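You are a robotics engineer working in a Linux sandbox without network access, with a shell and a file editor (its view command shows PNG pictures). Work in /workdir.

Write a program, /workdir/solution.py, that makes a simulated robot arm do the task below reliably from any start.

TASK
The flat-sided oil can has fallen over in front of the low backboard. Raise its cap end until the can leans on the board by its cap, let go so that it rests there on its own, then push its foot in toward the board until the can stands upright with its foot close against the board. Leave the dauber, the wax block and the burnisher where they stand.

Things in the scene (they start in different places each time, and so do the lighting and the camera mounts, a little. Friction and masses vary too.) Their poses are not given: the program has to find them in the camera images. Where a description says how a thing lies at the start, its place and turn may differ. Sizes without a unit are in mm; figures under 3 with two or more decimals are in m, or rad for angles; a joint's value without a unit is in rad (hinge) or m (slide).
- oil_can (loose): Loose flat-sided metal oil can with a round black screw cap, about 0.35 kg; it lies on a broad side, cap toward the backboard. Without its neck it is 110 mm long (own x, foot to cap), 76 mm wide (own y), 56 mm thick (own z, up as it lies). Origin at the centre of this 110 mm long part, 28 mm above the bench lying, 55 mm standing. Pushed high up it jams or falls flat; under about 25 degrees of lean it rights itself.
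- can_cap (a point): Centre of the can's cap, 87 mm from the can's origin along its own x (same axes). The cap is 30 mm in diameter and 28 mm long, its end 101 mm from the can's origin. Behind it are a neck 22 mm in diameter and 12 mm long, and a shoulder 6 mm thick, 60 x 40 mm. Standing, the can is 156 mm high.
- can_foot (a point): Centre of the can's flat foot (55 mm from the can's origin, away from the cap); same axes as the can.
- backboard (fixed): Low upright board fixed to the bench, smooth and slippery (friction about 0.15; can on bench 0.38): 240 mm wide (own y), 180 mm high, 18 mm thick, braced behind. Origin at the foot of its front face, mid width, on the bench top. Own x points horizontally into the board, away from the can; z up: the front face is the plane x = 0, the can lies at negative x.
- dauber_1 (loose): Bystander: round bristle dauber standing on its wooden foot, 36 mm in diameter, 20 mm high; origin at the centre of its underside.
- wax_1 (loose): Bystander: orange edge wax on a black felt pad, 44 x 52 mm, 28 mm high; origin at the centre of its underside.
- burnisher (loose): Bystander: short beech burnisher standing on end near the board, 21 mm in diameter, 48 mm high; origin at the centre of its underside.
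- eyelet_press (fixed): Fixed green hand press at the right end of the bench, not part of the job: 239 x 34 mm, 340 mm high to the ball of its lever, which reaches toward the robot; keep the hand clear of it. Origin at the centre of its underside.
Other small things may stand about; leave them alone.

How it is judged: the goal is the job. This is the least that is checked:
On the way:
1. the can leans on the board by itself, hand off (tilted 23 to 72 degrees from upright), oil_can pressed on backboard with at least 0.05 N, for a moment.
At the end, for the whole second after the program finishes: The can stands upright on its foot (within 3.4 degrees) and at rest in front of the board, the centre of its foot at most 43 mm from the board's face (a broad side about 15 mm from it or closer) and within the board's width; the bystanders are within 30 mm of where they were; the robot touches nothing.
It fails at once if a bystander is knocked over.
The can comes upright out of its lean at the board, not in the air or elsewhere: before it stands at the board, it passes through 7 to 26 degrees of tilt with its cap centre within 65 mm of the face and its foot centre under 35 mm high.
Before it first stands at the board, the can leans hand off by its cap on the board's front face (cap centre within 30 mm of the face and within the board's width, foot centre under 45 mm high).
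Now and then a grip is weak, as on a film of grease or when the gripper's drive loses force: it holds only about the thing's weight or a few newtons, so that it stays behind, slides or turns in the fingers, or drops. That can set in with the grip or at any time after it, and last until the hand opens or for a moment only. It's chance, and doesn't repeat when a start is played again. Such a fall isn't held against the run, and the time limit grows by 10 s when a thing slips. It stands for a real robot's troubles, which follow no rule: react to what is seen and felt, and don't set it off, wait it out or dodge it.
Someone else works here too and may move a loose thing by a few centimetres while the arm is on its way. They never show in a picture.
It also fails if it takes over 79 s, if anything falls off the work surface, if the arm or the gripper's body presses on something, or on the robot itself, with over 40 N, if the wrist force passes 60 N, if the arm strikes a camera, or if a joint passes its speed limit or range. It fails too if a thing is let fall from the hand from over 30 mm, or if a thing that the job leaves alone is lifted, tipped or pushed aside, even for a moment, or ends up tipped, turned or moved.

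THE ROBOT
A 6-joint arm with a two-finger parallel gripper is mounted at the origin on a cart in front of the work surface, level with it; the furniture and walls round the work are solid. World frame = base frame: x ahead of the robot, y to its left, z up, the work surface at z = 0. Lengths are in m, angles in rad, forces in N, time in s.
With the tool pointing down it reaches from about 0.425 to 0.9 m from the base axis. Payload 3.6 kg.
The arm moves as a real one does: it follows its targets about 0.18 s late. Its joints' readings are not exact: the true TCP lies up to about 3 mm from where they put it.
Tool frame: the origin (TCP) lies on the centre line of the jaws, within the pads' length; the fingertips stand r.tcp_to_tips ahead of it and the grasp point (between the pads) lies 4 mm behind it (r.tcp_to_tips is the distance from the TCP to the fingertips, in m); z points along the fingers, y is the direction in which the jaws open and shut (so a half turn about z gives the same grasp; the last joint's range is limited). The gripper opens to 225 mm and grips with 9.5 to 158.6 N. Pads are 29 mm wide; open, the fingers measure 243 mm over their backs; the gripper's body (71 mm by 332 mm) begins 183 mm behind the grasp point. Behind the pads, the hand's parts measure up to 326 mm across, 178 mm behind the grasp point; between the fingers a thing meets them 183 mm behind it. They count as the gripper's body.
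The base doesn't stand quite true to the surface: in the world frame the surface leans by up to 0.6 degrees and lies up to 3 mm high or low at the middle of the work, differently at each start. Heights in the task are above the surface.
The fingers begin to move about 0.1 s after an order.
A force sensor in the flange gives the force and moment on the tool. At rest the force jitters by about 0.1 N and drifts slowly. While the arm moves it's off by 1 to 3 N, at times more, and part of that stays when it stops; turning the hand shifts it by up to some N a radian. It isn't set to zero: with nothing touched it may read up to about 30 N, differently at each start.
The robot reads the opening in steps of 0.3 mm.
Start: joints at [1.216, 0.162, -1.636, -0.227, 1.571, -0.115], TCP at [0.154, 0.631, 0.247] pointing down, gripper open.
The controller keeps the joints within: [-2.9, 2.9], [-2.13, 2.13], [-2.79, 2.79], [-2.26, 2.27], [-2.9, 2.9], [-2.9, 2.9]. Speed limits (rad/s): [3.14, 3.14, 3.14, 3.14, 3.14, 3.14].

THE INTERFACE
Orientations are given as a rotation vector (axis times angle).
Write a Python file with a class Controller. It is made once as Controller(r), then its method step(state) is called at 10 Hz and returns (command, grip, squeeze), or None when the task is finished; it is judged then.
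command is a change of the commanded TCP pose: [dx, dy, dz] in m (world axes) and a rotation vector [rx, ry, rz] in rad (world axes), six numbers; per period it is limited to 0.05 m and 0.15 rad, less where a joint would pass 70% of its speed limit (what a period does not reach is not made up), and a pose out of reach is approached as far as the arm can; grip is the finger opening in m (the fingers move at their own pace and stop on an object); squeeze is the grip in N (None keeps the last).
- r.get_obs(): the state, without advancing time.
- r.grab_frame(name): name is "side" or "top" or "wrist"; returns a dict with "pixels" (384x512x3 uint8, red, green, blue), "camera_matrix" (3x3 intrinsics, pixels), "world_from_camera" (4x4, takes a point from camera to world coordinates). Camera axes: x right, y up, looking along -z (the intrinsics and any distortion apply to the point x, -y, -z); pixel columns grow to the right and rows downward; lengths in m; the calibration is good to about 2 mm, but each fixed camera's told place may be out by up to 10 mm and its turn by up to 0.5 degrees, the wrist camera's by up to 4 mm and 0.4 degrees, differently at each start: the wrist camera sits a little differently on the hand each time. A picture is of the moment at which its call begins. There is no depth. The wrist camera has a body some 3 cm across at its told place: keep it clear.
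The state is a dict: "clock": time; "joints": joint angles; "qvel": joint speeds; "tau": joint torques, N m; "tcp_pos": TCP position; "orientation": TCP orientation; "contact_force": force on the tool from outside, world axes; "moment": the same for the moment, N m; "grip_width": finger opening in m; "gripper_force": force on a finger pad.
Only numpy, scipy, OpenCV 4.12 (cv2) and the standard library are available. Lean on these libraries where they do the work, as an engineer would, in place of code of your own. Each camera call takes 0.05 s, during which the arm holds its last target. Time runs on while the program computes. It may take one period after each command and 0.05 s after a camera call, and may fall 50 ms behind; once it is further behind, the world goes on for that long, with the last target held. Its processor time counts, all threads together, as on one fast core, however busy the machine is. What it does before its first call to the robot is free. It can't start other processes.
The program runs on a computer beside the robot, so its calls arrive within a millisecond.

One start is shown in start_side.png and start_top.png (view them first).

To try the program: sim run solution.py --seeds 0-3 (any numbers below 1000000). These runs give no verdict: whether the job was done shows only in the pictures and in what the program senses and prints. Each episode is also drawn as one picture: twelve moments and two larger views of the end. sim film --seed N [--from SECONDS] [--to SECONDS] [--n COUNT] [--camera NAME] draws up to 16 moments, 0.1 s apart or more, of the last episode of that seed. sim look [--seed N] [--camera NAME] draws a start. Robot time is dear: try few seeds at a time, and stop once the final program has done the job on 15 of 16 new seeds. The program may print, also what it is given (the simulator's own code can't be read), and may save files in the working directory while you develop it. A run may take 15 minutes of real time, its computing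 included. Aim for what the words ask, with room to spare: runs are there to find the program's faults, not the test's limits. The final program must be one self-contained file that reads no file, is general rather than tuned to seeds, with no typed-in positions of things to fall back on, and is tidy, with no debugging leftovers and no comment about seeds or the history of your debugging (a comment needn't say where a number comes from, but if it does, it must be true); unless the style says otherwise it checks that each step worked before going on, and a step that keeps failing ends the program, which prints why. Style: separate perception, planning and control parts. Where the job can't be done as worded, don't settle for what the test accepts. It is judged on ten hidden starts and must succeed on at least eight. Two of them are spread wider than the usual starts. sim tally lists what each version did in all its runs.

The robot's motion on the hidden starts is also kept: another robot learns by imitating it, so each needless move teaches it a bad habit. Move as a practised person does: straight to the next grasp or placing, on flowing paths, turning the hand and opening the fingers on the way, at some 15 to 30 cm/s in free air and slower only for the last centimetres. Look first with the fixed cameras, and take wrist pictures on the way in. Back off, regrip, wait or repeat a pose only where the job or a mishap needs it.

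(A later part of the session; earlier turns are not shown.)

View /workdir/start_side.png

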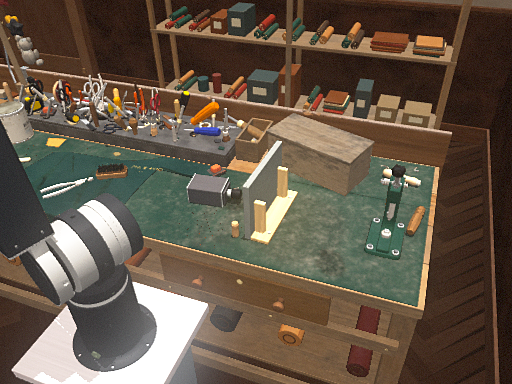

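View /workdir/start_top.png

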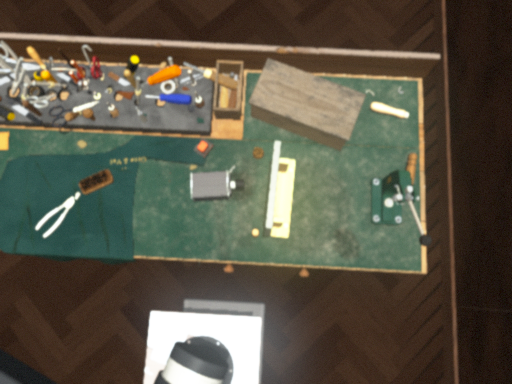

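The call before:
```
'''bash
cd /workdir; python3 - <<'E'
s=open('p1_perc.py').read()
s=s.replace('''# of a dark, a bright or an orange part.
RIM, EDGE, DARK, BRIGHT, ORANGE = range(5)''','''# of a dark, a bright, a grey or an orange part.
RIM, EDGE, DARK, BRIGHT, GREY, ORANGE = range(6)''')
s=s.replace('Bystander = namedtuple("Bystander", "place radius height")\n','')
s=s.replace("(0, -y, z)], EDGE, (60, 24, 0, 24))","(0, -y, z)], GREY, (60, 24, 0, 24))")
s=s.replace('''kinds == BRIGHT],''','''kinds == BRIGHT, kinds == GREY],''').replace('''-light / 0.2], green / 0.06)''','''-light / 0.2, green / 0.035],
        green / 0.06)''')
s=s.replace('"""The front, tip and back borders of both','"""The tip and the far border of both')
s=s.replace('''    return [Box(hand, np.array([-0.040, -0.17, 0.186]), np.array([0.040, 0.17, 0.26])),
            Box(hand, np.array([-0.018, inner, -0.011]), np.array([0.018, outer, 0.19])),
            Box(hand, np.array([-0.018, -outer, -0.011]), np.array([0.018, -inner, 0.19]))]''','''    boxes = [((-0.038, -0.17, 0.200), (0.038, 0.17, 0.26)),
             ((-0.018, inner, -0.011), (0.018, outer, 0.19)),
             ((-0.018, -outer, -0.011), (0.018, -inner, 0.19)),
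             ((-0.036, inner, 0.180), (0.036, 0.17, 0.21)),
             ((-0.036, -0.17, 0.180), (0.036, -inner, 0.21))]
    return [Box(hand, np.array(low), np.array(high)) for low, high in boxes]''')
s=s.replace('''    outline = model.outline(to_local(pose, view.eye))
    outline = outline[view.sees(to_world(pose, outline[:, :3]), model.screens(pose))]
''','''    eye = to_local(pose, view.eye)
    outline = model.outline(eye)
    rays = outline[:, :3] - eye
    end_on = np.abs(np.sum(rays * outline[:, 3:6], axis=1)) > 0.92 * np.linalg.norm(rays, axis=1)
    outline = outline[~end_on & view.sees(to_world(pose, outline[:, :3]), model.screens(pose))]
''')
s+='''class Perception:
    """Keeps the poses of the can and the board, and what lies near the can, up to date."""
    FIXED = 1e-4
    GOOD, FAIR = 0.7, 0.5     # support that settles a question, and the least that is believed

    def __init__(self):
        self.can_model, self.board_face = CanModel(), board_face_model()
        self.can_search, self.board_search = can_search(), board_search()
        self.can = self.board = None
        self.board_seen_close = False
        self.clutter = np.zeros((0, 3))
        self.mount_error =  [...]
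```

View /workdir/pics/a.png

```text
seed 0: ran (9.65 s, 1.0 s of it while the program computed)
  peaks (forces smoothed over 0.04 s; joint_speed as a share of its limit): {'wrist_N': 4.54, 'joint_speed': 0.25}
  printed:
      5.8 s  the fingers have no firm grip on the can; looking again
    Stopped: the can is nowhere to be seen.
seed 0 drawn, picture: /workdir/pics/film_18_0.png
0.00 [-602.7 -439.5  245.3   -3.6   -0.1] [-606.5 -444.   246.    -3.7    0. ] F [0. 0. 0.] w224.9 g0 cpu133 lean_can/reach_can
0.28 [-594.9 -430.5  243.8   -3.4   -0.4] [-606.5 -444.   246.    -3.7    0.1] F [0.  0.  0.2] w224.9 g0 cpu0 lean_can/reach_can
0.38 [-583.3 -417.1  241.5   -3.1   -0.8] [-605.  -442.1  245.7   -3.8    0. ] F [-2.2 -2.7  1.6] w216.6 g0 cpu0 lean_can/reach_can
0.47 [-567.8 -399.1  238.5   -2.7   -1.4] [-599.6 -435.4  244.6   -3.5   -0.2] F [-1.5 -1.4  0.1] w203.6 g0 cpu1 lean_can/reach_can
0.57 [-548.4 -376.7  234.8   -2.1   -2.2] [-590.3 -424.   243.1   -3.3   -0.6] F [-2.6 -3.6 -0.7] w190.3 g0 cpu0 lean_can/reach_can
0.68 [-529.1 -354.3  231.    -1.6   -2.9] [-577.5 -408.6  240.8   -2.9   -1.1] F [-2.  -4.2  1.2] w176.7 g0 cpu0 lean_can/reach_can
0.78 [-509.7 -331.9  227.2   -1.1   -3.7] [-561.2 -389.1  237.8   -2.5   -1.7] F [-1.1 -3.3  2. ] w163.2 g0 cpu0 lean_can/reach_can
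0.88 [-490.3 -309.5  223.5   -0.6   -4.4] [-542.9 -367.6  234.5   -2.    -2.4] F [-0.2 -1.3 -0.3] w149.9 g0 cpu0 lean_can/reach_can
0.97 [-471.  -287.1  219.7   -0.    -5.1] [-523.9 -345.4  230.8   -1.5   -3.1] F [ 0.5 -2.6  0.1] w136.3 g0 cpu0 lean_can/reach_can
1.07 [-451.6 -264.7  216.     0.5   -5.9] [-504.6 -323.   227.1   -1.    -3.8] F [-2.  -1.5  1.2] w122.7 g0 cpu0 lean_can/reach_can
1.18 [-432.2 -242.3  212.2    1.    -6.6] [-485.2 -300.7  223.3   -0.5   -4.6] F [ 0.5 -0.7  1. ] w109.4 g0 cpu0 lean_can/reach_can
1.27 [-412.9 -219.9  208.5    1.6   -7.4] [-465.7 -278.2  219.5    0.    -5.3] F [-0.1 -1.8  1. ] w104.7 g0 cpu0 lean_can/reach_can
1.38 [-393.5 -197.4  204.7    2.1   -8.1] [-446.3 -255.9  215.7    0.6   -6. ] F [-2.1 -1.5 -0.4] w104.2 g0 cpu0 lean_can/reach_can
1.48 [-374.1 -175.   201.     2.6   -8.9] [-426.9 -233.5  211.8    1.1   -6.8] F [-0.7 -1.   1.7] w103.9 g0 cpu0 lean_can/reach_can
1.57 [-354.8 -152.6  197.2    3.1   -9.6] [-407.5 -211.1  208.1    1.6   -7.5] F [-0.7 -2.   1.1] w103.9 g0 cpu0 lean_can/reach_can
1.68 [-335.4 -130.2  193.5    3.7  -10.3] [-388.1 -188.8  204.2    2.2   -8.2] F [ 0.6 -1.4  1.4] w103.9 g0 cpu0 lean_can/reach_can
1.77 [-316.  -107.8  189.7    4.2  -11.1] [-368.7 -166.5  200.4    2.7   -9. ] F [-1.7 -2.2  0.8] w103.9 g0 cpu0 lean_can/reach_can
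1.88 [-296.7  -85.4  186.     4.7  -11.8] [-349.3 -144.2  197.5    3.2   -9.7] F [-0.2 -0.6  0.7] w103.9 g0 cpu0 lean_can/reach_can
1.98 [-277.3  -63.2  181.5    5.3  -12.6] [-330.3 -121.3  196.2    3.7  -10.6] F [ 0.9 -1.3  2.5] w103.9 g0 cpu0 lean_can/reach_can
2.08 [-257.7  -41.8  174.5    5.8  -13.3] [-310.7  -99.5  192.3    4.3  -11.3] F [-0.3 -1.1  2.6] w103.9 g0 cpu0 lean_can/reach_can
2.17 [-238.1  -21.8  164.     6.2  -13.9] [-290.1  -80.1  184.7    4.8  -11.9] F [ 0.5 -4.1  0.9] w103.9 g0 cpu0 lean_can/reach_can
2.27 [-220.5   -5.6  149.9    6.6  -14.4] [-270.3  -59.8  177.5    5.3  -12.6] F [-1.2 -0.3  3.3] w103.9 g0 cpu0 lean_can/reach_can
2.38 [-198.6   -0.5  139.     8.2  -13.1] [-251.1  -39.2  169.3    5.8  -13.3] F [ 0.9 -2.   3.3] w103.9 g0 cpu95 lean_can/reach_can
2.58 [-177.1    0.9  120.     8.6  -11.5] [-222.8  -13.3  152.1    6.5  -14. ] F [-0.1 -1.7  2.5] w103.9 g0 cpu113 lean_can/reach_can
2.77 [-161.7    3.   102.8    8.6   -9.8] [-203.1   -1.9  143.1    7.9  -13.4] F [-2.6 -0.5  3.2] w103.9 g0 cpu0 lean_can/reach_can
2.88 [-148.2    5.    89.     8.6   -8.1] [-189.5    2.6  133.2    8.3  -12.4] F [ 0.8 -0.6  3.6] w103.9 g0 cpu115 lean_can/reach_can
3.08 [-136.     6.8   79.1    8.6   -6.4] [-165.7    4.3  108.3    8.6  -10.2] F [-1.9 -1.5  3.4] w103.9 g0 cpu119 lean_can/reach_can
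3.29 [-125.1    8.5   72.9    8.6   -4.7] [-150.5    5.3   92.     8.6   -8.4] F [-0.7 -1.9  1.8] w103.9 g0 cpu133 lean_can/reach_can
3.52 [-115.6   10.1   70.4    8.6   -3. ] [-137.4    6.8   80.7    8.6   -6.6] F [-1.3 -1.7  1. ] w103.9 g0 cpu129 lean_can/reach_can
3.73 [-107.4   11.5   71.8    8.6   -1.2] [-126.3    8.5   74.2    8.6   -4.9] F [-0.9 -2.   0.9] w103.9 g0 cpu129 lean_can/reach_can
3.95 [-99.8  12.8  74.9   8.6   0.5] [-115.1   10.5   71.4    8.6   -3.2] F [-0.4 -1.4  0.4] w103.9 g0 cpu143 lean_can/reach_can
4.18 [-92.9  14.   75.    8.6   2.2] [-107.1   10.8   70.9    8.7   -1.4] F [ 0.1 -1.5  0.4] w103.9 g0 cpu125 lean_can/reach_can
4.40 [-86.1  15.2  75.    8.6   3.9] [-100.1    9.8   70.7    8.7    0.3] F [-0.5 -2.7 -0.1] w103.9 g0 cpu131 lean_can/reach_can
4.62 [-85.5  15.3  75.    8.6   5.6] [-93.8  13.   74.    8.7   2. ] F [ 0.  -2.1 -0.1] w103.9 g0 cpu128 lean_can/reach_can
4.83 [-85.5  15.3  75.    8.6   5.6] [-87.4  15.1  75.8   8.6   3.7] F [ 0.9 -1.8 -1. ] w103.9 g0 cpu0 lean_can/close_on_can/wait
4.93 [-85.5  15.3  75.    8.6   5.6] [-86.5  16.   77.2   8.6   4.7] F [-1.2 -1.6 -0.4] w103.9 g0 cpu0 lean_can/close_on_can/wait
5.03 [-85.5  15.3  75.    8.6   5.6] [-86.2  16.1  77.8   8.6   5.2] F [-0.3 -1.9 -1.5] w95.6 g0 cpu0 lean_can/close_on_can/wait
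5.13 [-85.5  15.3  75.    8.6   5.6] [-86.1  16.2  77.9   8.6   5.5] F [ 0.1 -2.2 -1.4] w82.8 g0 cpu0 lean_can/close_on_can/wait
5.23 [-85.5  15.3  75.    8.6   5.6] [-86.   15.9  77.1   8.6   5.5] F [ 0.4 -1.6 -0.9] w69.2 g0 cpu0 lean_can/close_on_can/wait
5.33 [-85.5  15.3  75.    8.6   5.6] [-85.9  15.7  76.4   8.6   5.6] F [ 0.1 -1.8 -0.8] w58.2 g0 cpu0 lean_can/close_on_can/wait
5.43 [-85.5  15.3  75.    8.6   5.6] [-85.8  15.5  76.    8.6   5.6] F [ 0.  -1.8 -0.7] w56.2 g0 cpu0 lean_can/close_on_can/wait
5.53 [-85.5  15.3  75.    8.6   5.6] [-85.8  15.5  75.7   8.6   5.6] F [ 0.2 -1.7 -0.7] w56.0 g0 cpu0 lean_can/close_on_can/wait
5.63 [-85.5  15.3  75.    8.6   5.6] [-85.8  15.4  75.6   8.6   5.6] F [ 0.1 -2.  -0.5] w56.0 g0 cpu0 lean_can/close_on_can/wait
5.73 [-85.5  15.3  75.    8.6   5.6] [-85.8  15.4  75.6   8.6   5.6] F [ 0.2 -1.6 -0.2] w56.0 g0 cpu0 lean_can/close_on_can/wait
5.83 [-85.5  15.3  75.    8.6   5.6] [-85.8  15.4  75.5   8.6   5.6] F [ 0.1 -1.8 -0.7] w56.0 g0 cpu0 look_afresh/open_fingers/wait
5.93 [-85.5  15.3  75.    8.6   5.6] [-85.8  15.3  75.5   8.6   5.6] F [-0.1 -1.7 -0.7] w56.0 g0 cpu0 look_afresh/open_fingers/wait
6.03 [-85.5  15.3  75.    8.6   5.6] [-85.8  15.4  75.5   8.6   5.6] F [ 0.1 -1.9 -0.2] w64.3 g0 cpu0 look_afresh/open_fingers/wait
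6.13 [-85.5  15.3  75.    8.6   5.6] [-85.8  15.3  75.5   8.6   5.6] F [ 0.2 -2.  -0.1] w77.3 g0 cpu0 look_afresh/open_fingers/wait
6.23 [-85.5  15.3  75.    8.6   5.6] [-85.8  15.4  75.5   8.6   5.6] F [ 0.2 -2.1 -0. ] w90.6 g0 cpu0 look_afresh/open_fingers/wait
6.33 [-87.2  15.   80.7   8.6   5.6] [-85.8  15.4  75.5   8.6   5.6] F [ 0.2 -1.7 -0.6] w101.7 g0 cpu137 look_afresh/follow
6.56 [-90.6  14.5  92.2   8.6   5.6] [-85.8  15.   75.3   8.6   5.6] F [ 1.5 -2.1 -0.8] w103.9 g0 cpu0 look_afresh/follow
6.66 [-95.4  13.8 108.5   8.6   5.6] [-86.6  13.5  76.    8.6   5.6] F [ 0.4 -0.9 -3.5] w103.9 g0 cpu0 look_afresh/follow
6.76 [-99.8  13.1 123.3   8.6   5.6] [-89.   13.2  83.7   8.6   5.6] F [ 1.2 -1.9 -2. ] w103.9 g0 cpu0 look_afresh/follow
6.86 [-102.9   12.6  133.8    8.6    5.6] [-92.8  13.2  96.3   8.6   5.6] F [ 0.7 -1.1 -0.3] w103.9 g0 cpu0 look_afresh/follow
6.96 [-104.9   12.3  140.5    8.6    5.6] [-97.   13.  110.4   8.6   5.6] F [ 0.6 -2.3  0.1] w103.9 g0 cpu0 look_afresh/follow
7.06 [-105.8   12.2  143.4    8.6    5.6] [-100.6   12.7  122.8    8.6    5.6] F [ 0.2 -2.2  0.7] w103.9 g0 cpu0 look_afresh/follow
7.16 [-106.3   12.1  145.     8.6    5.6] [-103.3   12.2  132.     8.6    5.6] F [-1.2 -1.5  1.4] w103.9 g0 cpu0 look_afresh/follow
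7.26 [-108.    11.9  150.7    8.6    5.6] [-104.9   12.   138.2    8.6    5.6] F [-0.4 -2.  -0.6] w103.9 g0 cpu131 look_afresh/follow
7.47 [-111.4   11.4  162.2    8.6    5.6] [-106.4   11.9  144.4    8.6    5.6] F [ 0.3 -1.7 -1.8] w103.9 g0 cpu0 look_afresh/follow
7.58 [-116.2   10.6  178.5    8.6    5.6] [-107.4   11.6  148.3    8.6    5.6] F [ 0.3 -1.4 -3.2] w103.9 g0 cpu0 look_afresh/follow
7.67 [-120.6   10.   193.3    8.6    5.6] [-109.9   11.3  156.6    8.6    5.6] F [ 0.8 -2.7 -2.7] w103.9 g0 cpu0 look_afresh/follow
7.78 [-123.7    9.5  203.8    8.6    5.6] [-113.6   11.1  169.3    8.6    5.6] F [ 0.1 -2.1 -1.5] w103.9 g0 cpu0 look_afresh/follow
7.88 [-125.7    9.2  210.5    8.6    5.6] [-117.8   10.8  183.5    8.6    5.6] F [-1.  -1.7  0.4] w103.9 g0 cpu0 look_afresh/follow
7.97 [-126.6    9.1  213.4    8.6    5.6] [-121.4   10.4  195.8    8.6    5.6] F [ 0.4 -2.5 -0.1] w103.9 g0 cpu0 look_afresh/follow
8.07 [-127.     9.   215.     8.6    5.6] [-124.1   10.   205.     8.6    5.6] F [-1.  -1.9  0. ] w103.9 g0 cpu0 look_afresh/follow
8.18 [-127.     9.   215.     8.6    5.6] [-125.7    9.5  210.5    8.6    5.6] F [-0.3 -2.4 -0.1] w103.9 g0 cpu131 
0 0.00 overview [ 1.3  0.8 -0.1  0.   0. ] [ 0.   0.  -0.1  0.   0. ] 0.96
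0 0.00 overview [-235.2    2.6   -0.1   10.     0. ] [-238.9    7.2   -0.1    7.     0. ] 0.80
1 0.12 calibrate_wrist [-606.5 -444.   246.    -3.7    0. ] [-604.3 -442.4  246.9   -3.7    0. ] 1.00
2 2.38 fit_resting [-238.9    7.2   -0.1    7.     0. ] [-233.2   -4.7   -0.8    8.9   -0. ] 0.66
2 2.38 fit_resting [-236.3   -7.6   -0.1   10.     0. ] [-233.2   -4.8   -0.8    9.    -0. ] 0.68
2 2.38 fit_resting [-239.7   12.1   -0.1   -5.     0. ] [-233.3   -4.5   -0.8    8.7   -0. ] 0.65
2 2.38 fit_resting [-232.8  -27.3   -0.1   25.     0. ] [-229.3   -7.8    0.1   23.1    0. ] 0.21
2 2.38 fit_resting [-131.6    7.2   -0.1    0.    28. ] [-155.6    9.     0.3    4.2   30.2] 0.43
2 2.38 fit_resting [-122.1    7.2   -0.1    0.    34. ] [-147.4    9.8    0.3    3.5   36.1] 0.43
2 2.38 fit_resting [-111.1    7.2   -0.1    0.    40. ] [-140.7   10.2    0.3    3.8   41.9] 0.35
2 2.38 fit_resting [-99.    7.2  -0.1   0.   46. ] [-82.1   5.5   0.    8.4  44.8] 0.61
2 2.38 fit_resting [-85.8   7.2  -0.1   0.   52. ] [-78.   19.1  -0.    8.6  51.4] 0.60
2 2.38 fit_resting [-71.6   7.2  -0.1   0.   58. ] [-72.3  20.   -0.    8.6  58. ] 0.63
2 2.38 fit_resting [-56.7   7.2  -0.1   0.   64. ] [-63.6  -3.1  -0.1   8.   64.5] 0.56
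2 2.38 fit_resting [-90.    7.2  -0.1   0.   90. ] [-95.2  28.3  -0.    8.2  90. ] 0.31
2 2.38 fit_resting [-72.    7.2  -0.1   0.   90. ] [-50.4  10.7   0.    8.   90. ] 0.75
2 2.38 fit_resting [-54.    7.2  -0.1   0.   90. ] [-51.8  19.8  -0.    8.3  90. ] 0.81
2 2.38 fit_resting [-36.    7.2  -0.1   0.   90. ] [-36.    7.2  -0.1   0.   90. ] 0.00
2 2.38 fit_resting [-18.    7.2  -0.1   0.   90. ] [-18.    7.2  -0.1   0.   90. ] 0.00
2 2.38 fit_resting [ 0.   7.2 -0.1  0.  90. ] [ 0.   7.2 -0.1  0.  90. ] 0.00
3 2.58 fit_resting [-51.8  19.8  -0.    8.3  90. ] [-54.1   8.6  -0.    8.9  90. ] 0.69
3 2.58 fit_resting [-176.6    8.    -0.1    2.5    0. ] [-160.9    8.9    0.1    1.7   -0. ] 0.15
3 2.58 fit_resting [-180.9   32.6   -0.1  -27.5    0. ] [-176.7   15.5   -0.2  -30.5   -0. ] 0.10
3 2.58 fit_resting [-173.1  -11.7   -0.1   32.5    0. ] [-178.7   -1.9   -0.1   29.8   -0. ] 0.19
3 2.58 fit_resting [-131.6   19.8   -0.1    0.    28. ] [-135.4   10.3    0.1   -1.6   28. ] 0.26
3 2.58 fit_resting [-122.1   19.8   -0.1    0.    34. ] [-129.8   10.7    0.1   -2.    34.2] 0.22
3 2.58 fit_resting [-111.1   19.8   -0.1    0.    40. ] [-124.    11.    -0.    -3.    40.9] 0.13
3 2.58 fit_resting [-99.   19.8  -0.1   0.   46. ] [-84.9  16.6   0.    8.7  44.9] 0.44
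3 2.58 fit_resting [-85.8  19.8  -0.1   0.   52. ] [-79.2  18.1  -0.    8.7  51.6] 0.43
3 2.58 fit_resting [-71.6  19.8  -0.1   0.   58. ] [-74.2  20.5  -0.1   8.8  58.2] 0.41
3 2.58 fit_resting [-56.7  19.8  -0.1   0.   64. ] [-70.8  30.7  -0.1   8.8  64.9] 0.43
3 2.58 fit_resting [-90.   19.8  -0.1   0.   90. ] [-90.5  22.6  -0.1   8.8  90. ] 0.34
3 2.58 fit_resting [-72.   19.8  -0.1   0.   90. ] [-55.8  19.8  -0.    8.6  90. ] 0.75
3 2.58 fit_resting [-54.   19.8  -0.1   0.   90. ] [-54.8  13.3  -0.1   8.6  90. ] 0.75
3 2.58 fit_resting [-36.   19.8  -0.1   0.   90. ] [-47.9  10.   -0.1  -4.9  90. ] 0.28
3 2.58 fit_resting [-18.   19.8  -0.1   0.   90. ] [-18.   19.8  -0.1   0.   90. ] 0.00
3 2.58 fit_resting [ 0.  19.8 -0.1  0.  90. ] [ 0.  19.8 -0.1  0.  90. ] 0.00
4 2.88 fit_resting [-55.8  19.8  -0.    8.6  90. ] [-60.5  23.8  -0.1   8.4  90. ] 0.43
4 2.88 fit_resting [-156.1   98.6   -0.1   55.     0. ] [-150.    91.4   -0.1   55.4    0. ] 0.18
4 2.88 fit_resting [-135.5  -75.5   -0.1  -35.     0. ] [-139.2  -64.4   -0.1  -32.2    0. ] 0.18
4 2.88 fit_resting [-180.7    7.9   -0.1    2.5    0. ] [-173.3    6.7    0.3    4.8    0. ] 0.18
4 2.88 fit_resting [-131.6   19.8   -0.1    0.    28. ] [-151.9    9.1    0.1    7.    29.3] 0.27
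4 2.88 fit_resting [-122.1   19.8   -0.1    0.    34. ] [-143.8   10.2    0.2    7.4   35.5] 0.21
4 2.88 fit_resting [-111.1   19.8   -0.1    0.    40. ] [-92.6  18.5   0.    8.4  38.7] 0.45
4 2.88 fit_resting [-99.   19.8  -0.1   0.   46. ] [-86.7  17.6  -0.    8.3  45.1] 0.41
4 2.88 fit_resting [-85.8  19.8  -0.1   0.   52. ] [-82.3  25.5  -0.1   8.1  51.7] 0.41
4 2.88 fit_resting [-71.6  19.8  -0.1   0.   58. ] [-76.7  22.1  -0.1   8.2  58.3] 0.40
4 2.88 fit_resting [-56.7  19.8  -0.1   0.   64. ] [-72.1  23.6  -0.1   8.3  65.2] 0.37
4 2.88 fit_resting [-90.   19.8  -0.1   0.   90. ] [-88.2  21.4   0.2   8.2  90. ] 0.26
4 2.88 fit_resting [-72.   19.8  -0.1   0.   90. ] [-60.5  23.8  -0.1   8.1  90. ] 0.43
4 2.88 fit_resting [-54.   19.8  -0.1   0.   90. ] [-60.5  23.8  -0.1   8.1  90. ] 0.43
4 2.88 fit_resting [-36.   19.8  -0.1   0.   90. ] [-48.   22.1  -0.1   3.7  90. ] 0.16
4 2.88 fit_resting [-18.   19.8  -0.1   0.   90. ] [-34.2  21.3  -0.1  -3.9  90. ] 0.17
4 2.88 fit_resting [ 0.  19.8 -0.1  0.  90. ] [10.7 32.5 -0.  -3.2 90. ] 0.00
5 3.08 fit_resting [-55.8  19.8  -0.    8.6  90. ] [-59.4  15.9  -0.1   8.7  90. ] 0.29
5 3.08 fit_resting [-140.4   96.3   -0.1   55.     0. ] [-150.4   91.8    0.    56.7   -0. ] 0.15
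5 3.08 fit_resting [-180.7    7.9   -0.1   -5.     0. ] [-174.1    8.7   -0.     0.3    0. ] 0.14
5 3.08 fit_resting [-156.6   73.1   -0.1   40.     0. ] [-149.9   76.5   -0.    41.5    0. ] 0.16
5 3.08 fit_resting [-131.6   19.8   -0.1    0.    28. ] [-144.2    9.7    0.5   10.4   29.9] 0.25
5 3.08 fit_resting [-122.1   19.8   -0.1    0.    34. ] [-133.4   11.4    0.4   11.6   34.4] 0.19
5 3.08 fit_resting [-111.1   19.8   -0.1    0.    40. ] [-90.9   8.1   0.    8.7  38.3] 0.34
5 3.08 fit_resting [-99.   19.8  -0.1   0.   46. ] [-87.3  23.1  -0.    9.   45. ] 0.39
5 3.08 fit_resting [-85.8  19.8  -0.1   0.   52. ] [-82.1  26.   -0.    9.   51.7] 0.37
5 3.08 fit_resting [-71.6  19.8  -0.1   0.   58. ] [-77.   25.6  -0.1   9.1  58.4] 0.43
5 3.08 fit_resting [-56.7  19.8  -0.1   0.   64. ] [-73.1  25.8  -0.2   9.   64. ] 0.45
5 3.08 fit_resting [-90.   19.8  -0.1   0.   90. ] [-85.6  19.8  -0.2   2.1  90. ] 0.19
5 3.08 fit_resting [-72.   19.8  -0.1   0.   90. ] [-60.6  23.3   0.    8.9  90. ] 0.27
< truncated lines 140-149 >
...2.1   19.8   -0.1    0.    34. ] [-127.    27.7   -0.2   -3.1   31.3] 0.09
6 3.29 fit_resting [-111.1   19.8   -0.1    0.    40. ] [-124.6   23.7   -0.1   -2.5   40.4] 0.08
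6 3.29 fit_resting [-99.   19.8  -0.1   0.   46. ] [-87.2  22.   -0.1   9.1  45.1] 0.41
6 3.29 fit_resting [-85.8  19.8  -0.1   0.   52. ] [-81.3  23.7  -0.1   9.5  52.7] 0.42
6 3.29 fit_resting [-71.6  19.8  -0.1   0.   58. ] [-77.7  22.8  -0.1   8.9  57.2] 0.38
6 3.29 fit_resting [-56.7  19.8  -0.1   0.   64. ] [-73.7  24.9  -0.    9.   63.4] 0.38
6 3.29 fit_resting [-90.   19.8  -0.1   0.   90. ] [-87.1  23.4   0.3   8.3  90. ] 0.24
6 3.29 fit_resting [-72.   19.8  -0.1   0.   90. ] [-86.7  22.9   0.1   7.5  90. ] 0.25
6 3.29 fit_resting [-54.   19.8  -0.1   0.   90. ] [-62.2  30.8  -0.1   9.3  90. ] 0.26
6 3.29 fit_resting [-36.   19.8  -0.1   0.   90. ] [-35.   18.4   0.2  -4.7  90. ] 0.22
6 3.29 fit_resting [-18.   19.8  -0.1   0.   90. ] [-34.9  18.4   0.2  -4.7  90. ] 0.22
6 3.29 fit_resting [ 0.  19.8 -0.1  0.  90. ] [11.1 37.9  0.  -4.5 90. ] 0.33
7 3.52 fit_resting [-55.8  19.8  -0.    8.6  90. ] [-61.1  23.5   0.    8.9  90. ] 0.21
7 3.52 fit_resting [-180.7    7.9   -0.1    2.5    0. ] [-174.4    6.8    0.2    3.8   -0. ] 0.16
7 3.52 fit_resting [-137.8   81.5   -0.1   40.     0. ] [-147.7   93.3   -0.1   39.6    0. ] 0.07
7 3.52 fit_resting [-123.9  -83.6   -0.1   -5.     0. ] [-120.8  -86.2   -0.2   -6.8   -0. ] 0.07
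7 3.52 fit_resting [-131.6   19.8   -0.1    0.    28. ] [-119.6   22.8    0.     4.9   29.2] 0.27
7 3.52 fit_resting [-122.1   19.8   -0.1    0.    34. ] [-118.6   22.9   -0.     3.    29.3] 0.28
7 3.52 fit_resting [-111.1   19.8   -0.1    0.    40. ] [-106.    22.5   -0.1    3.6   39.4] 0.16
7 3.52 fit_resting [-99.   19.8  -0.1   0.   46. ] [-78.4  23.2  -0.5   8.1  56.2] 0.47
7 3.52 fit_resting [-85.8  19.8  -0.1   0.   52. ] [-78.3  24.3  -0.3   8.7  56.7] 0.43
7 3.52 fit_resting [-71.6  19.8  -0.1   0.   58. ] [-78.4  25.3   0.    8.7  56.8] 0.47
7 3.52 fit_resting [-56.7  19.8  -0.1   0.   64. ] [-73.3  25.4  -0.2   8.8  64. ] 0.34
7 3.52 fit_resting [-90.   19.8  -0.1   0.   90. ] [-86.4  19.4   0.1   8.7  90. ] 0.24
7 3.52 fit_resting [-72.   19.8  -0.1   0.   90. ] [-63.   36.    0.3   8.7  90. ] 0.24
7 3.52 fit_resting [-54.   19.8  -0.1   0.   90. ] [-61.1  23.5  -0.    8.7  90. ] 0.21
7 3.52 fit_resting [-36.   19.8  -0.1   0.   90. ] [-35.1  18.9  -0.1  -3.8  90. ] 0.22
7 3.52 fit_resting [-18.   19.8  -0.1   0.   90. ] [-35.   19.   -0.2  -3.7  90. ] 0.22
7 3.52 fit_resting [ 0.  19.8 -0.1  0.  90. ] [10.6 34.7  0.1 -4.6 90. ] 0.29
8 3.73 fit_resting [-55.8  19.8  -0.    8.6  90. ] [-50.8  25.2  -0.1   4.9  90. ] 0.16
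8 3.73 fit_resting [-180.7    7.9   -0.1    2.5    0. ] [-174.4    7.     0.2    2.9   -0. ] 0.19
8 3.73 fit_resting [-128.8    1.8   -0.1    2.5    0. ] [-125.5  -12.     0.1    7.5    0. ] 0.25
8 3.73 fit_resting [-135.5   97.1   -0.1   32.5    0. ] [-140.7  104.9   -0.    31.2    0. ] 0.10
8 3.73 fit_resting [-131.6   19.8   -0.1    0.    28. ] [-114.9   20.7   -0.1    4.5   30. ] 0.36
8 3.73 fit_resting [-122.1   19.8   -0.1    0.    34. ] [-114.8   20.6   -0.1    4.5   30.1] 0.36
8 3.73 fit_resting [-111.1   19.8   -0.1    0.    40. ] [-106.5   24.7   -0.     3.2   37.4] 0.25
8 3.73 fit_resting [-99.   19.8  -0.1   0.   46. ] [-81.7  21.3  -0.4   6.7  51.8] 0.49
8 3.73 fit_resting [-85.8  19.8  -0.1   0.   52. ] [-81.3  21.3  -0.1   6.6  52.2] 0.46
8 3.73 fit_resting [-71.6  19.8  -0.1   0.   58. ] [-80.6  21.3   0.2   5.9  52.8] 0.44
8 3.73 fit_resting [-56.7  19.8  -0.1   0.   64. ] [-67.7  31.5  -0.2  -9.8  63.8] 0.15
8 3.73 fit_resting [-90.   19.8  -0.1   0.   90. ] [-85.9  15.3  -0.    8.7  90. ] 0.25
8 3.73 fit_resting [-72.   19.8  -0.1   0.   90. ] [-62.5  31.1   0.2   8.5  90. ] 0.21
8 3.73 fit_resting [-54.   19.8  -0.1   0.   90. ] [-66.8  35.7  -0.1   0.5  90. ] 0.16
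8 3.73 fit_resting [-36.   19.8  -0.1   0.   90. ] [-35.6  18.1  -0.1  -4.2  90. ] 0.20
8 3.73 fit_resting [-18.   19.8  -0.1   0.   90. ] [-35.6  17.9  -0.1  -4.5  90. ] 0.19
8 3.73 fit_resting [ 0.  19.8 -0.1  0.  90. ] [10.7 35.5  0.  -4.5 90. ] 0.32
9 3.95 fit_resting [-55.8  19.8  -0.    8.6  90. ] [-61.3  23.    0.1   9.   90. ] 0.21
9 3.95 fit_resting [-180.7    7.9   -0.1   -5.     0. ] [-175.2    7.9   -0.1   -1.     0. ] 0.14
9 3.95 fit_resting [-134.   117.7   -0.1   17.5    0. ] [-143.2  108.9   -0.7   11.5   -0. ] 0.23
9 3.95 fit_resting [-110.6  -15.3   -0.1   25.     0. ] [-122.5   -0.4    0.1   25.1   -0. ] 0.16
9 3.95 fit_resting [-131.6   19.8   -0.1    0.    28. ] [-132.9   24.    -0.    -1.7   27.7] 0.11
9 3.95 fit_resting [-122.1   19.8   -0.1    0.    34. ] [-132.7   22.6    0.     1.4   27.9] 0.13
9 3.95 fit_resting [-111.1   19.8   -0.1    0.    40. ] [-121.4   21.7   -0.1    6.5   37.5] 0.09
9 3.95 fit_resting [-99.   19.8  -0.1   0.   46. ] [-105.5   24.2   -0.1   -4.2   46.3] 0.07
9 3.95 fit_resting [-85.8  19.8  -0.1   0.   52. ] [-83.3  33.2  -0.    9.3  52.3] 0.27
9 3.95 fit_resting [-71.6  19.8  -0.1   0.   58. ] [-73.5  25.4  -0.3   9.   64.1] 0.29
9 3.95 fit_resting [-56.7  19.8  -0.1   0.   64. ] [-71.5  37.6  -0.2  -2.1  64.1] 0.18
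9 3.95 fit_resting [-90.   19.8  -0.1   0.   90. ] [-86.8  23.5   0.2   8.6  90. ] 0.20
9 3.95 fit_resting [-72.   19.8  -0.1   0.   90. ] [-65.   23.4  -0.2   1.   90. ] 0.13
9 3.95 fit_resting [-54.   19.8  -0.1   0.   90. ] [-65.4  30.4  -0.3   2.1  90. ] 0.16
9 3.95 fit_resting [-36.   19.8  -0.1   0.   90. ] [-34.2  35.8   0.   -4.3  90. ] 0.11
9 3.95 fit_resting [-18.   19.8  -0.1   0.   90. ] [-12.6  32.2  -0.1   2.   90. ] 0.17
9 3.95 fit_resting [ 0.  19.8 -0.1  0.  90. ] [-12.7  32.2  -0.2   1.6  90. ] 0.21
10 4.18 fit_resting [-55.8  19.8  -0.    8.6  90. ] [-61.1  22.4   0.2   9.4  90. ] 0.23
10 4.18 fit_resting [-180.7    7.9   -0.1   -5.     0. ] [-175.7    7.5    0.1   -0.8    0. ] 0.12
10 4.18 fit_resting [-86.8  -6.   -0.1  40.    0. ] [-88.1  -6.7  -0.1  40.8  -0. ] 0.14
10 4.18 fit_resting [ -90.  -103.    -0.1   -5.     0. ] [ -89.6 -122.     0.     0.6   -0. ] 0.07
10 4.18 fit_resting [-131.6   19.8   -0.1    0.    28. ] [-133.2   20.4    0.2    4.8   28. ] 0.15
10 4.18 fit_resting [-122.1   19.8   -0.1    0.    34. ] [-131.5   20.    -0.3    2.6   37.4] 0.08
10 4.18 fit_resting [-111.1   19.8   -0.1    0.    40. ] [-95.4  21.8  -0.3   7.2  36.3] 0.24
10 4.18 fit_resting [-99.   19.8  -0.1   0.   46. ] [-91.5  23.8  -0.    0.7  45.7] 0.07
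10 4.18 fit_resting [-85.8  19.8  -0.1   0.   52. ] [-83.2  27.5  -0.1   9.5  51.2] 0.20
10 4.18 fit_resting [-71.6  19.8  -0.1   0.   58. ] [-73.3  25.4  -0.7   9.3  64.2] 0.24
10 4.18 fit_resting [-56.7  19.8  -0.1   0.   64. ] [-76.8  32.3  -0.1   9.4  60.7] 0.19
10 4.18 fit_resting [-90.   19.8  -0.1   0.   90. ] [-89.2  15.4   0.1  -3.3  90. ] 0.15
10 4.18 fit_resting [-72.   19.8  -0.1   0.   90. ] [-71.   30.1  -0.2  -4.9  90. ] 0.16
10 4.18 fit_resting [-54.   19.8  -0.1   0.   90. ] [-66.   34.6   0.2   1.9  90. ] 0.13
10 4.18 fit_resting [-36.   19.8  -0.1   0.   90. ] [-35.5  25.3  -0.3  -4.9  90. ] 0.13
10 4.18 fit_resting [-18.   19.8  -0.1   0.   90. ] [-24.   26.3  -0.    1.1  90. ] 0.11
10 4.18 fit_resting [ 0.  19.8 -0.1  0.  90. ] [10.3 30.   0.2 -4.9 90. ] 0.18
11 4.40 fit_resting [-55.8  19.8  -0.    8.6  90. ] [-60.7  22.5  -0.2   9.4  90. ] 0.21
11 4.40 fit_resting [-180.7    7.9   -0.1   -5.     0. ] [-176.4    7.6    0.1   -2.1    0. ] 0.15
11 4.40 fit_resting [-52.1 -30.3  -0.1  55.    0. ] [-53.2 -19.5  -0.   49.   -0. ] 0.07
11 4.40 fit_resting [ -74.4 -105.3   -0.1   -5.     0. ] [ -69.4 -128.1    0.1   10.1   -0. ] 0.17
11 4.40 fit_resting [-131.6   19.8   -0.1    0.    28. ] [-133.6   18.3   -0.2    5.3   28.8] 0.16
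11 4.40 fit_resting [-122.1   19.8   -0.1    0.    34. ] [-133.    18.4   -0.1    4.1   31.3] 0.14
11 4.40 fit_resting [-111.1   19.8   -0.1    0.    40. ] [-114.2   20.7   -0.1   -1.2   41.1] 0.12
11 4.40 fit_resting [-99.   19.8  -0.1   0.   46. ] [-91.   27.9  -0.4   9.8  42. ] 0.25
11 4.40 fit_resting [-85.8  19.8  -0.1   0.   52. ] [-82.   25.3  -0.1   9.3  52.1] 0.25
11 4.40 fit_resting [-71.6  19.8  -0.1   0.   58. ] [-75.4  26.4  -0.1   9.5  61.2] 0.24
11 4.40 fit_resting [-56.7  19.8  -0.1   0.   64. ] [-70.1  24.9  -0.1   2.   65.9] 0.13
11 4.40 fit_resting [-90.   19.8  -0.1   0.   90. ] [-89.7  15.7  -0.2  -2.7  90. ] 0.17
11 4.40 fit_resting [-72.   19.8  -0.1   0.   90. ] [-73.   28.6   0.2  -6.7  90. ] 0.17
11 4.40 fit_resting [-54.   19.8  -0.1   0.   90. ] [-66.4  34.7  -0.3   1.   90. ] 0.14
11 4.40 fit_resting [-36.   19.8  -0.1   0.   90. ] [-37.3  24.7  -0.1   0.1  90. ] 0.10
11 4.40 fit_resting [-18.   19.8  -0.1   0.   90. ] [-22.3  32.9  -0.   -4.3  90. ] 0.04
11 4.40 fit_resting [ 0.  19.8 -0.1  0.  90. ] [10.9 36.6  0.1 -5.  90. ] 0.19
12 4.62 fit_resting [-55.8  19.8  -0.    8.6  90. ] [-60.4  22.8  -0.1   9.2  90. ] 0.19
12 4.62 fit_resting [ -64.5 -103.6   -0.1   -5.     0. ] [ -69.1 -128.8    0.1   10.7   -0. ] 0.18
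12 4.62 fit_resting [-37.9 -53.2  -0.1 -35.    0. ] [-34.7 -57.4  -0.1 -32.1   0. ] 0.31
12 4.62 fit_resting [-81.  -10.   -0.1  10.    0. ] [-84.7  -5.7  -0.    8.2   0. ] 0.08
12 4.62 fit_resting [-131.6   19.8   -0.1    0.    28. ] [-134.3   20.9    0.1    5.1   28.4] 0.15
12 4.62 fit_resting [-122.1   19.8   -0.1    0.    34. ] [-129.8   22.7   -0.2    1.7   31.9] 0.12
12 4.62 fit_resting [-111.1   19.8   -0.1    0.    40. ] [-96.8  26.1   0.3   2.6  35.4] 0.10
12 4.62 fit_resting [-99.   19.8  -0.1   0.   46. ] [-88.4  29.9  -0.1   9.5  45.2] 0.21
12 4.62 fit_resting [-85.8  19.8  -0.1   0.   52. ] [-85.4  27.5   0.    9.1  48.2] 0.21
12 4.62 fit_resting [-71.6  19.8  -0.1   0.   58. ] [-75.9  32.7  -0.4   9.7  61.6] 0.20
12 4.62 fit_resting [-56.7  19.8  -0.1   0.   64. ] [-71.1  25.9  -0.1   1.8  65.8] 0.13
12 4.62 fit_resting [-90.   19.8  -0.1   0.   90. ] [-90.3  15.9  -0.2  -2.7  90. ] 0.15
12 4.62 fit_resting [-72.   19.8  -0.1   0.   90. ] [-73.5  32.    0.    0.4  90. ] 0.13
12 4.62 fit_resting [-54.   19.8  -0.1   0.   90. ] [-67.4  31.3  -0.3  -0.9  90. ] 0.12
12 4.62 fit_resting [-36.   19.8  -0.1   0.   90. ] [-36.9  26.5  -0.   -0.4  90. ] 0.12
12 4.62 fit_resting [-18.   19.8  -0.1   0.   90. ] [-23.   32.8  -0.2  -5.4  90. ] 0.06
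12 4.62 fit_resting [ 0.  19.8 -0.1  0.  90. ] [10.9 35.7  0.1 -4.8 90. ] 0.15
13 6.33 fit_resting [-55.8  19.8  -0.    8.6   0. ] [-66.   25.9   0.4  13.6   0. ] 0.10
13 6.33 fit_resting [ -48.9 -105.9   -0.     2.5    0. ] [ -54.4 -125.     0.1   10.3   -0. ] 0.27
13 6.33 fit_resting [-70.   42.7  -0.   17.5   0. ] [-71.5  55.7   0.2  16.4   0. ] 0.10
13 6.33 fit_resting [-62.2  -1.6  -0.   -5.    0. ] [-73.5 -13.5  -0.1  -2.6  -0. ] 0.02
13 6.33 fit_resting [-131.6   19.8   -0.     0.    28. ] [-136.5    8.6   -0.2   -2.8   29.5] 0.13
13 6.33 fit_resting [-122.1   19.8   -0.     0.    34. ] [-134.7    8.8    0.1   -1.3   31.3] 0.09
13 6.33 fit_resting [-111.1   19.8   -0.     0.    40. ] [-124.     8.7    0.    -2.5   39.5] 0.07
13 6.33 fit_resting [-99.   19.8   0.    0.   46. ] [-93.7  26.7  -0.3   9.4  38. ] 0.26
13 6.33 fit_resting [-85.8  19.8  -0.    0.   52. ] [-81.9  29.5   0.    9.4  51.8] 0.18
13 6.33 fit_resting [-71.6  19.8   0.    0.   58. ] [-77.2  30.7  -0.    9.4  57.9] 0.15
13 6.33 fit_resting [-56.7  19.8   0.    0.   64. ] [-72.9  32.4  -0.    9.4  64.2] 0.16
13 6.33 fit_resting [-90.   19.8   0.    0.   90. ] [-93.3  31.8  -0.1  -4.1  90. ] 0.14
13 6.33 fit_resting [-72.   19.8   0.    0.   90. ] [-79.1  21.4  -0.1  -0.4  90. ] 0.13
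13 6.33 fit_resting [-54.   19.8   0.    0.   90. ] [-40.7  27.5   0.2  -2.7  90. ] 0.08
13 6.33 fit_resting [-36.   19.8   0.    0.   90. ] [-40.2  34.7   0.1  -2.9  90. ] 0.10
13 6.33 fit_resting [-18.   19.8   0.    0.   90. ] [-27.7  32.5  -0.   -8.3  90. ] 0.05
13 6.33 fit_resting [ 0.  19.8  0.   0.  90. ] [10.7 33.4  0.1 -4.3 90. ] 0.14
14 7.26 fit_resting [-55.8  19.8  -0.    8.6   0. ] [-57.   30.2   0.   13.6   0. ] 0.15
14 7.26 fit_resting [-31.5  54.5  -0.   25.    0. ] [-42.5  52.5  -0.   24.9  -0. ] 0.16
14 7.26 fit_resting [-22.5 -25.1  -0.    2.5   0. ] [-27.6 -30.8  -0.    0.6   0. ] 0.05
14 7.26 fit_resting [-39.9  73.4  -0.   10.    0. ] [-45.1  86.1   0.1   6.   -0. ] 0.11
14 7.26 fit_resting [-131.6   19.8   -0.     0.    28. ] [-146.9   33.3   -0.4    6.3   26.9] 0.16
14 7.26 fit_resting [-122.1   19.8   -0.     0.    34. ] [-128.5   35.8   -0.1    8.3   31.1] 0.14
14 7.26 fit_resting [-111.1   19.8   -0.     0.    40. ] [-127.8   36.4   -0.     7.8   34.5] 0.16
14 7.26 fit_resting [-99.   19.8   0.    0.   46. ] [-88.1  24.1  -0.1   9.1  43.4] 0.18
14 7.26 fit_resting [-85.8  19.8  -0.    0.   52. ] [-80.7  22.4  -0.    8.9  51.8] 0.19
14 7.26 fit_resting [-71.6  19.8   0.    0.   58. ] [-72.8  21.8  -0.1   8.8  61.9] 0.19
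14 7.26 fit_resting [-56.7  19.8   0.    0.   64. ] [-71.8  20.7   0.1   9.2  63. ] 0.19
14 7.26 fit_resting [-90.   19.8   0.    0.   90. ] [-88.8  16.   -0.1   8.6  90. ] 0.24
14 7.26 fit_resting [-72.   19.8   0.    0.   90. ] [-58.8  27.4  -0.1   9.1  90. ] 0.20
14 7.26 fit_resting [-54.   19.8   0.    0.   90. ] [-64.2  24.6  -0.3  -1.5  90. ] 0.10
14 7.26 fit_resting [-36.   19.8   0.    0.   90. ] [-50.7  22.    0.1  -9.9  90. ] 0.09
14 7.26 fit_resting [-18.   19.8   0.    0.   90. ] [-25.1  26.1   0.1   1.2  90. ] 0.07
14 7.26 fit_resting [ 0.  19.8  0.   0.  90. ] [10.9 33.7  0.2 -5.  90. ] 0.14
15 8.18 fit_resting [-55.8  19.8  -0.    8.6   0. ] [-38.5  39.5   0.4   8.1   0. ] 0.18
15 8.18 fit_resting [ 22.1 -47.7   0.    2.5   0. ] [ 14.5 -49.7  -0.1   2.1  -0. ] 0.00
15 8.18 fit_resting [ 2.7 91.   0.  10.   0. ] [  0.9 100.7  -0.1   5.7  -0. ] 0.17
15 8.18 fit_resting [11.1 72.2  0.  25.   0. ] [ 8.4 74.9  0.  25.9  0. ] 0.25
15 8.18 fit_resting [-131.6   19.8   -0.     0.    28. ] [-127.7    9.2    0.1    1.1   27.1] 0.19
15 8.18 fit_resting [-122.1   19.8   -0.     0.    34. ] [-127.4    9.5    0.1    0.8   27.6] 0.17
15 8.18 fit_resting [-111.1   19.8   -0.     0.    40. ] [-123.6   10.     0.     1.1   41.1] 0.16
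15 8.18 fit_resting [-99.   19.8   0.    0.   46. ] [-84.6   9.    0.    8.6  44.6] 0.15
15 8.18 fit_resting [-85.8  19.8  -0.    0.   52. ] [-81.3  23.8  -0.1   8.3  50.9] 0.20
15 8.18 fit_resting [-71.6  19.8   0.    0.   58. ] [-72.6  23.8  -0.1   8.4  62.2] 0.21
15 8.18 fit_resting [-56.7  19.8   0.    0.   64. ] [-72.5  24.8   0.1   8.5  62.4] 0.19
15 8.18 fit_resting [-90.   19.8   0.    0.   90. ] [-89.4  22.4   0.1   8.3  90. ] 0.25
15 8.18 fit_resting [-72.   19.8   0.    0.   90. ] [-58.9  28.7  -0.3   7.9  90. ] 0.24
15 8.18 fit_resting [-54.   19.8   0.    0.   90. ] [-58.8  29.   -0.3   8.1  90. ] 0.25
15 8.18 fit_resting [-36.   19.8   0.    0.   90. ] [-35.3  21.   -0.   -6.   90. ] 0.15
15 8.18 fit_resting [-18.   19.8   0.    0.   90. ] [-35.2  21.1  -0.1  -6.   90. ] 0.15
15 8.18 fit_resting [ 0.  19.8  0.   0.  90. ] [11.2 33.8  0.2 -4.6 90. ] 0.14
```

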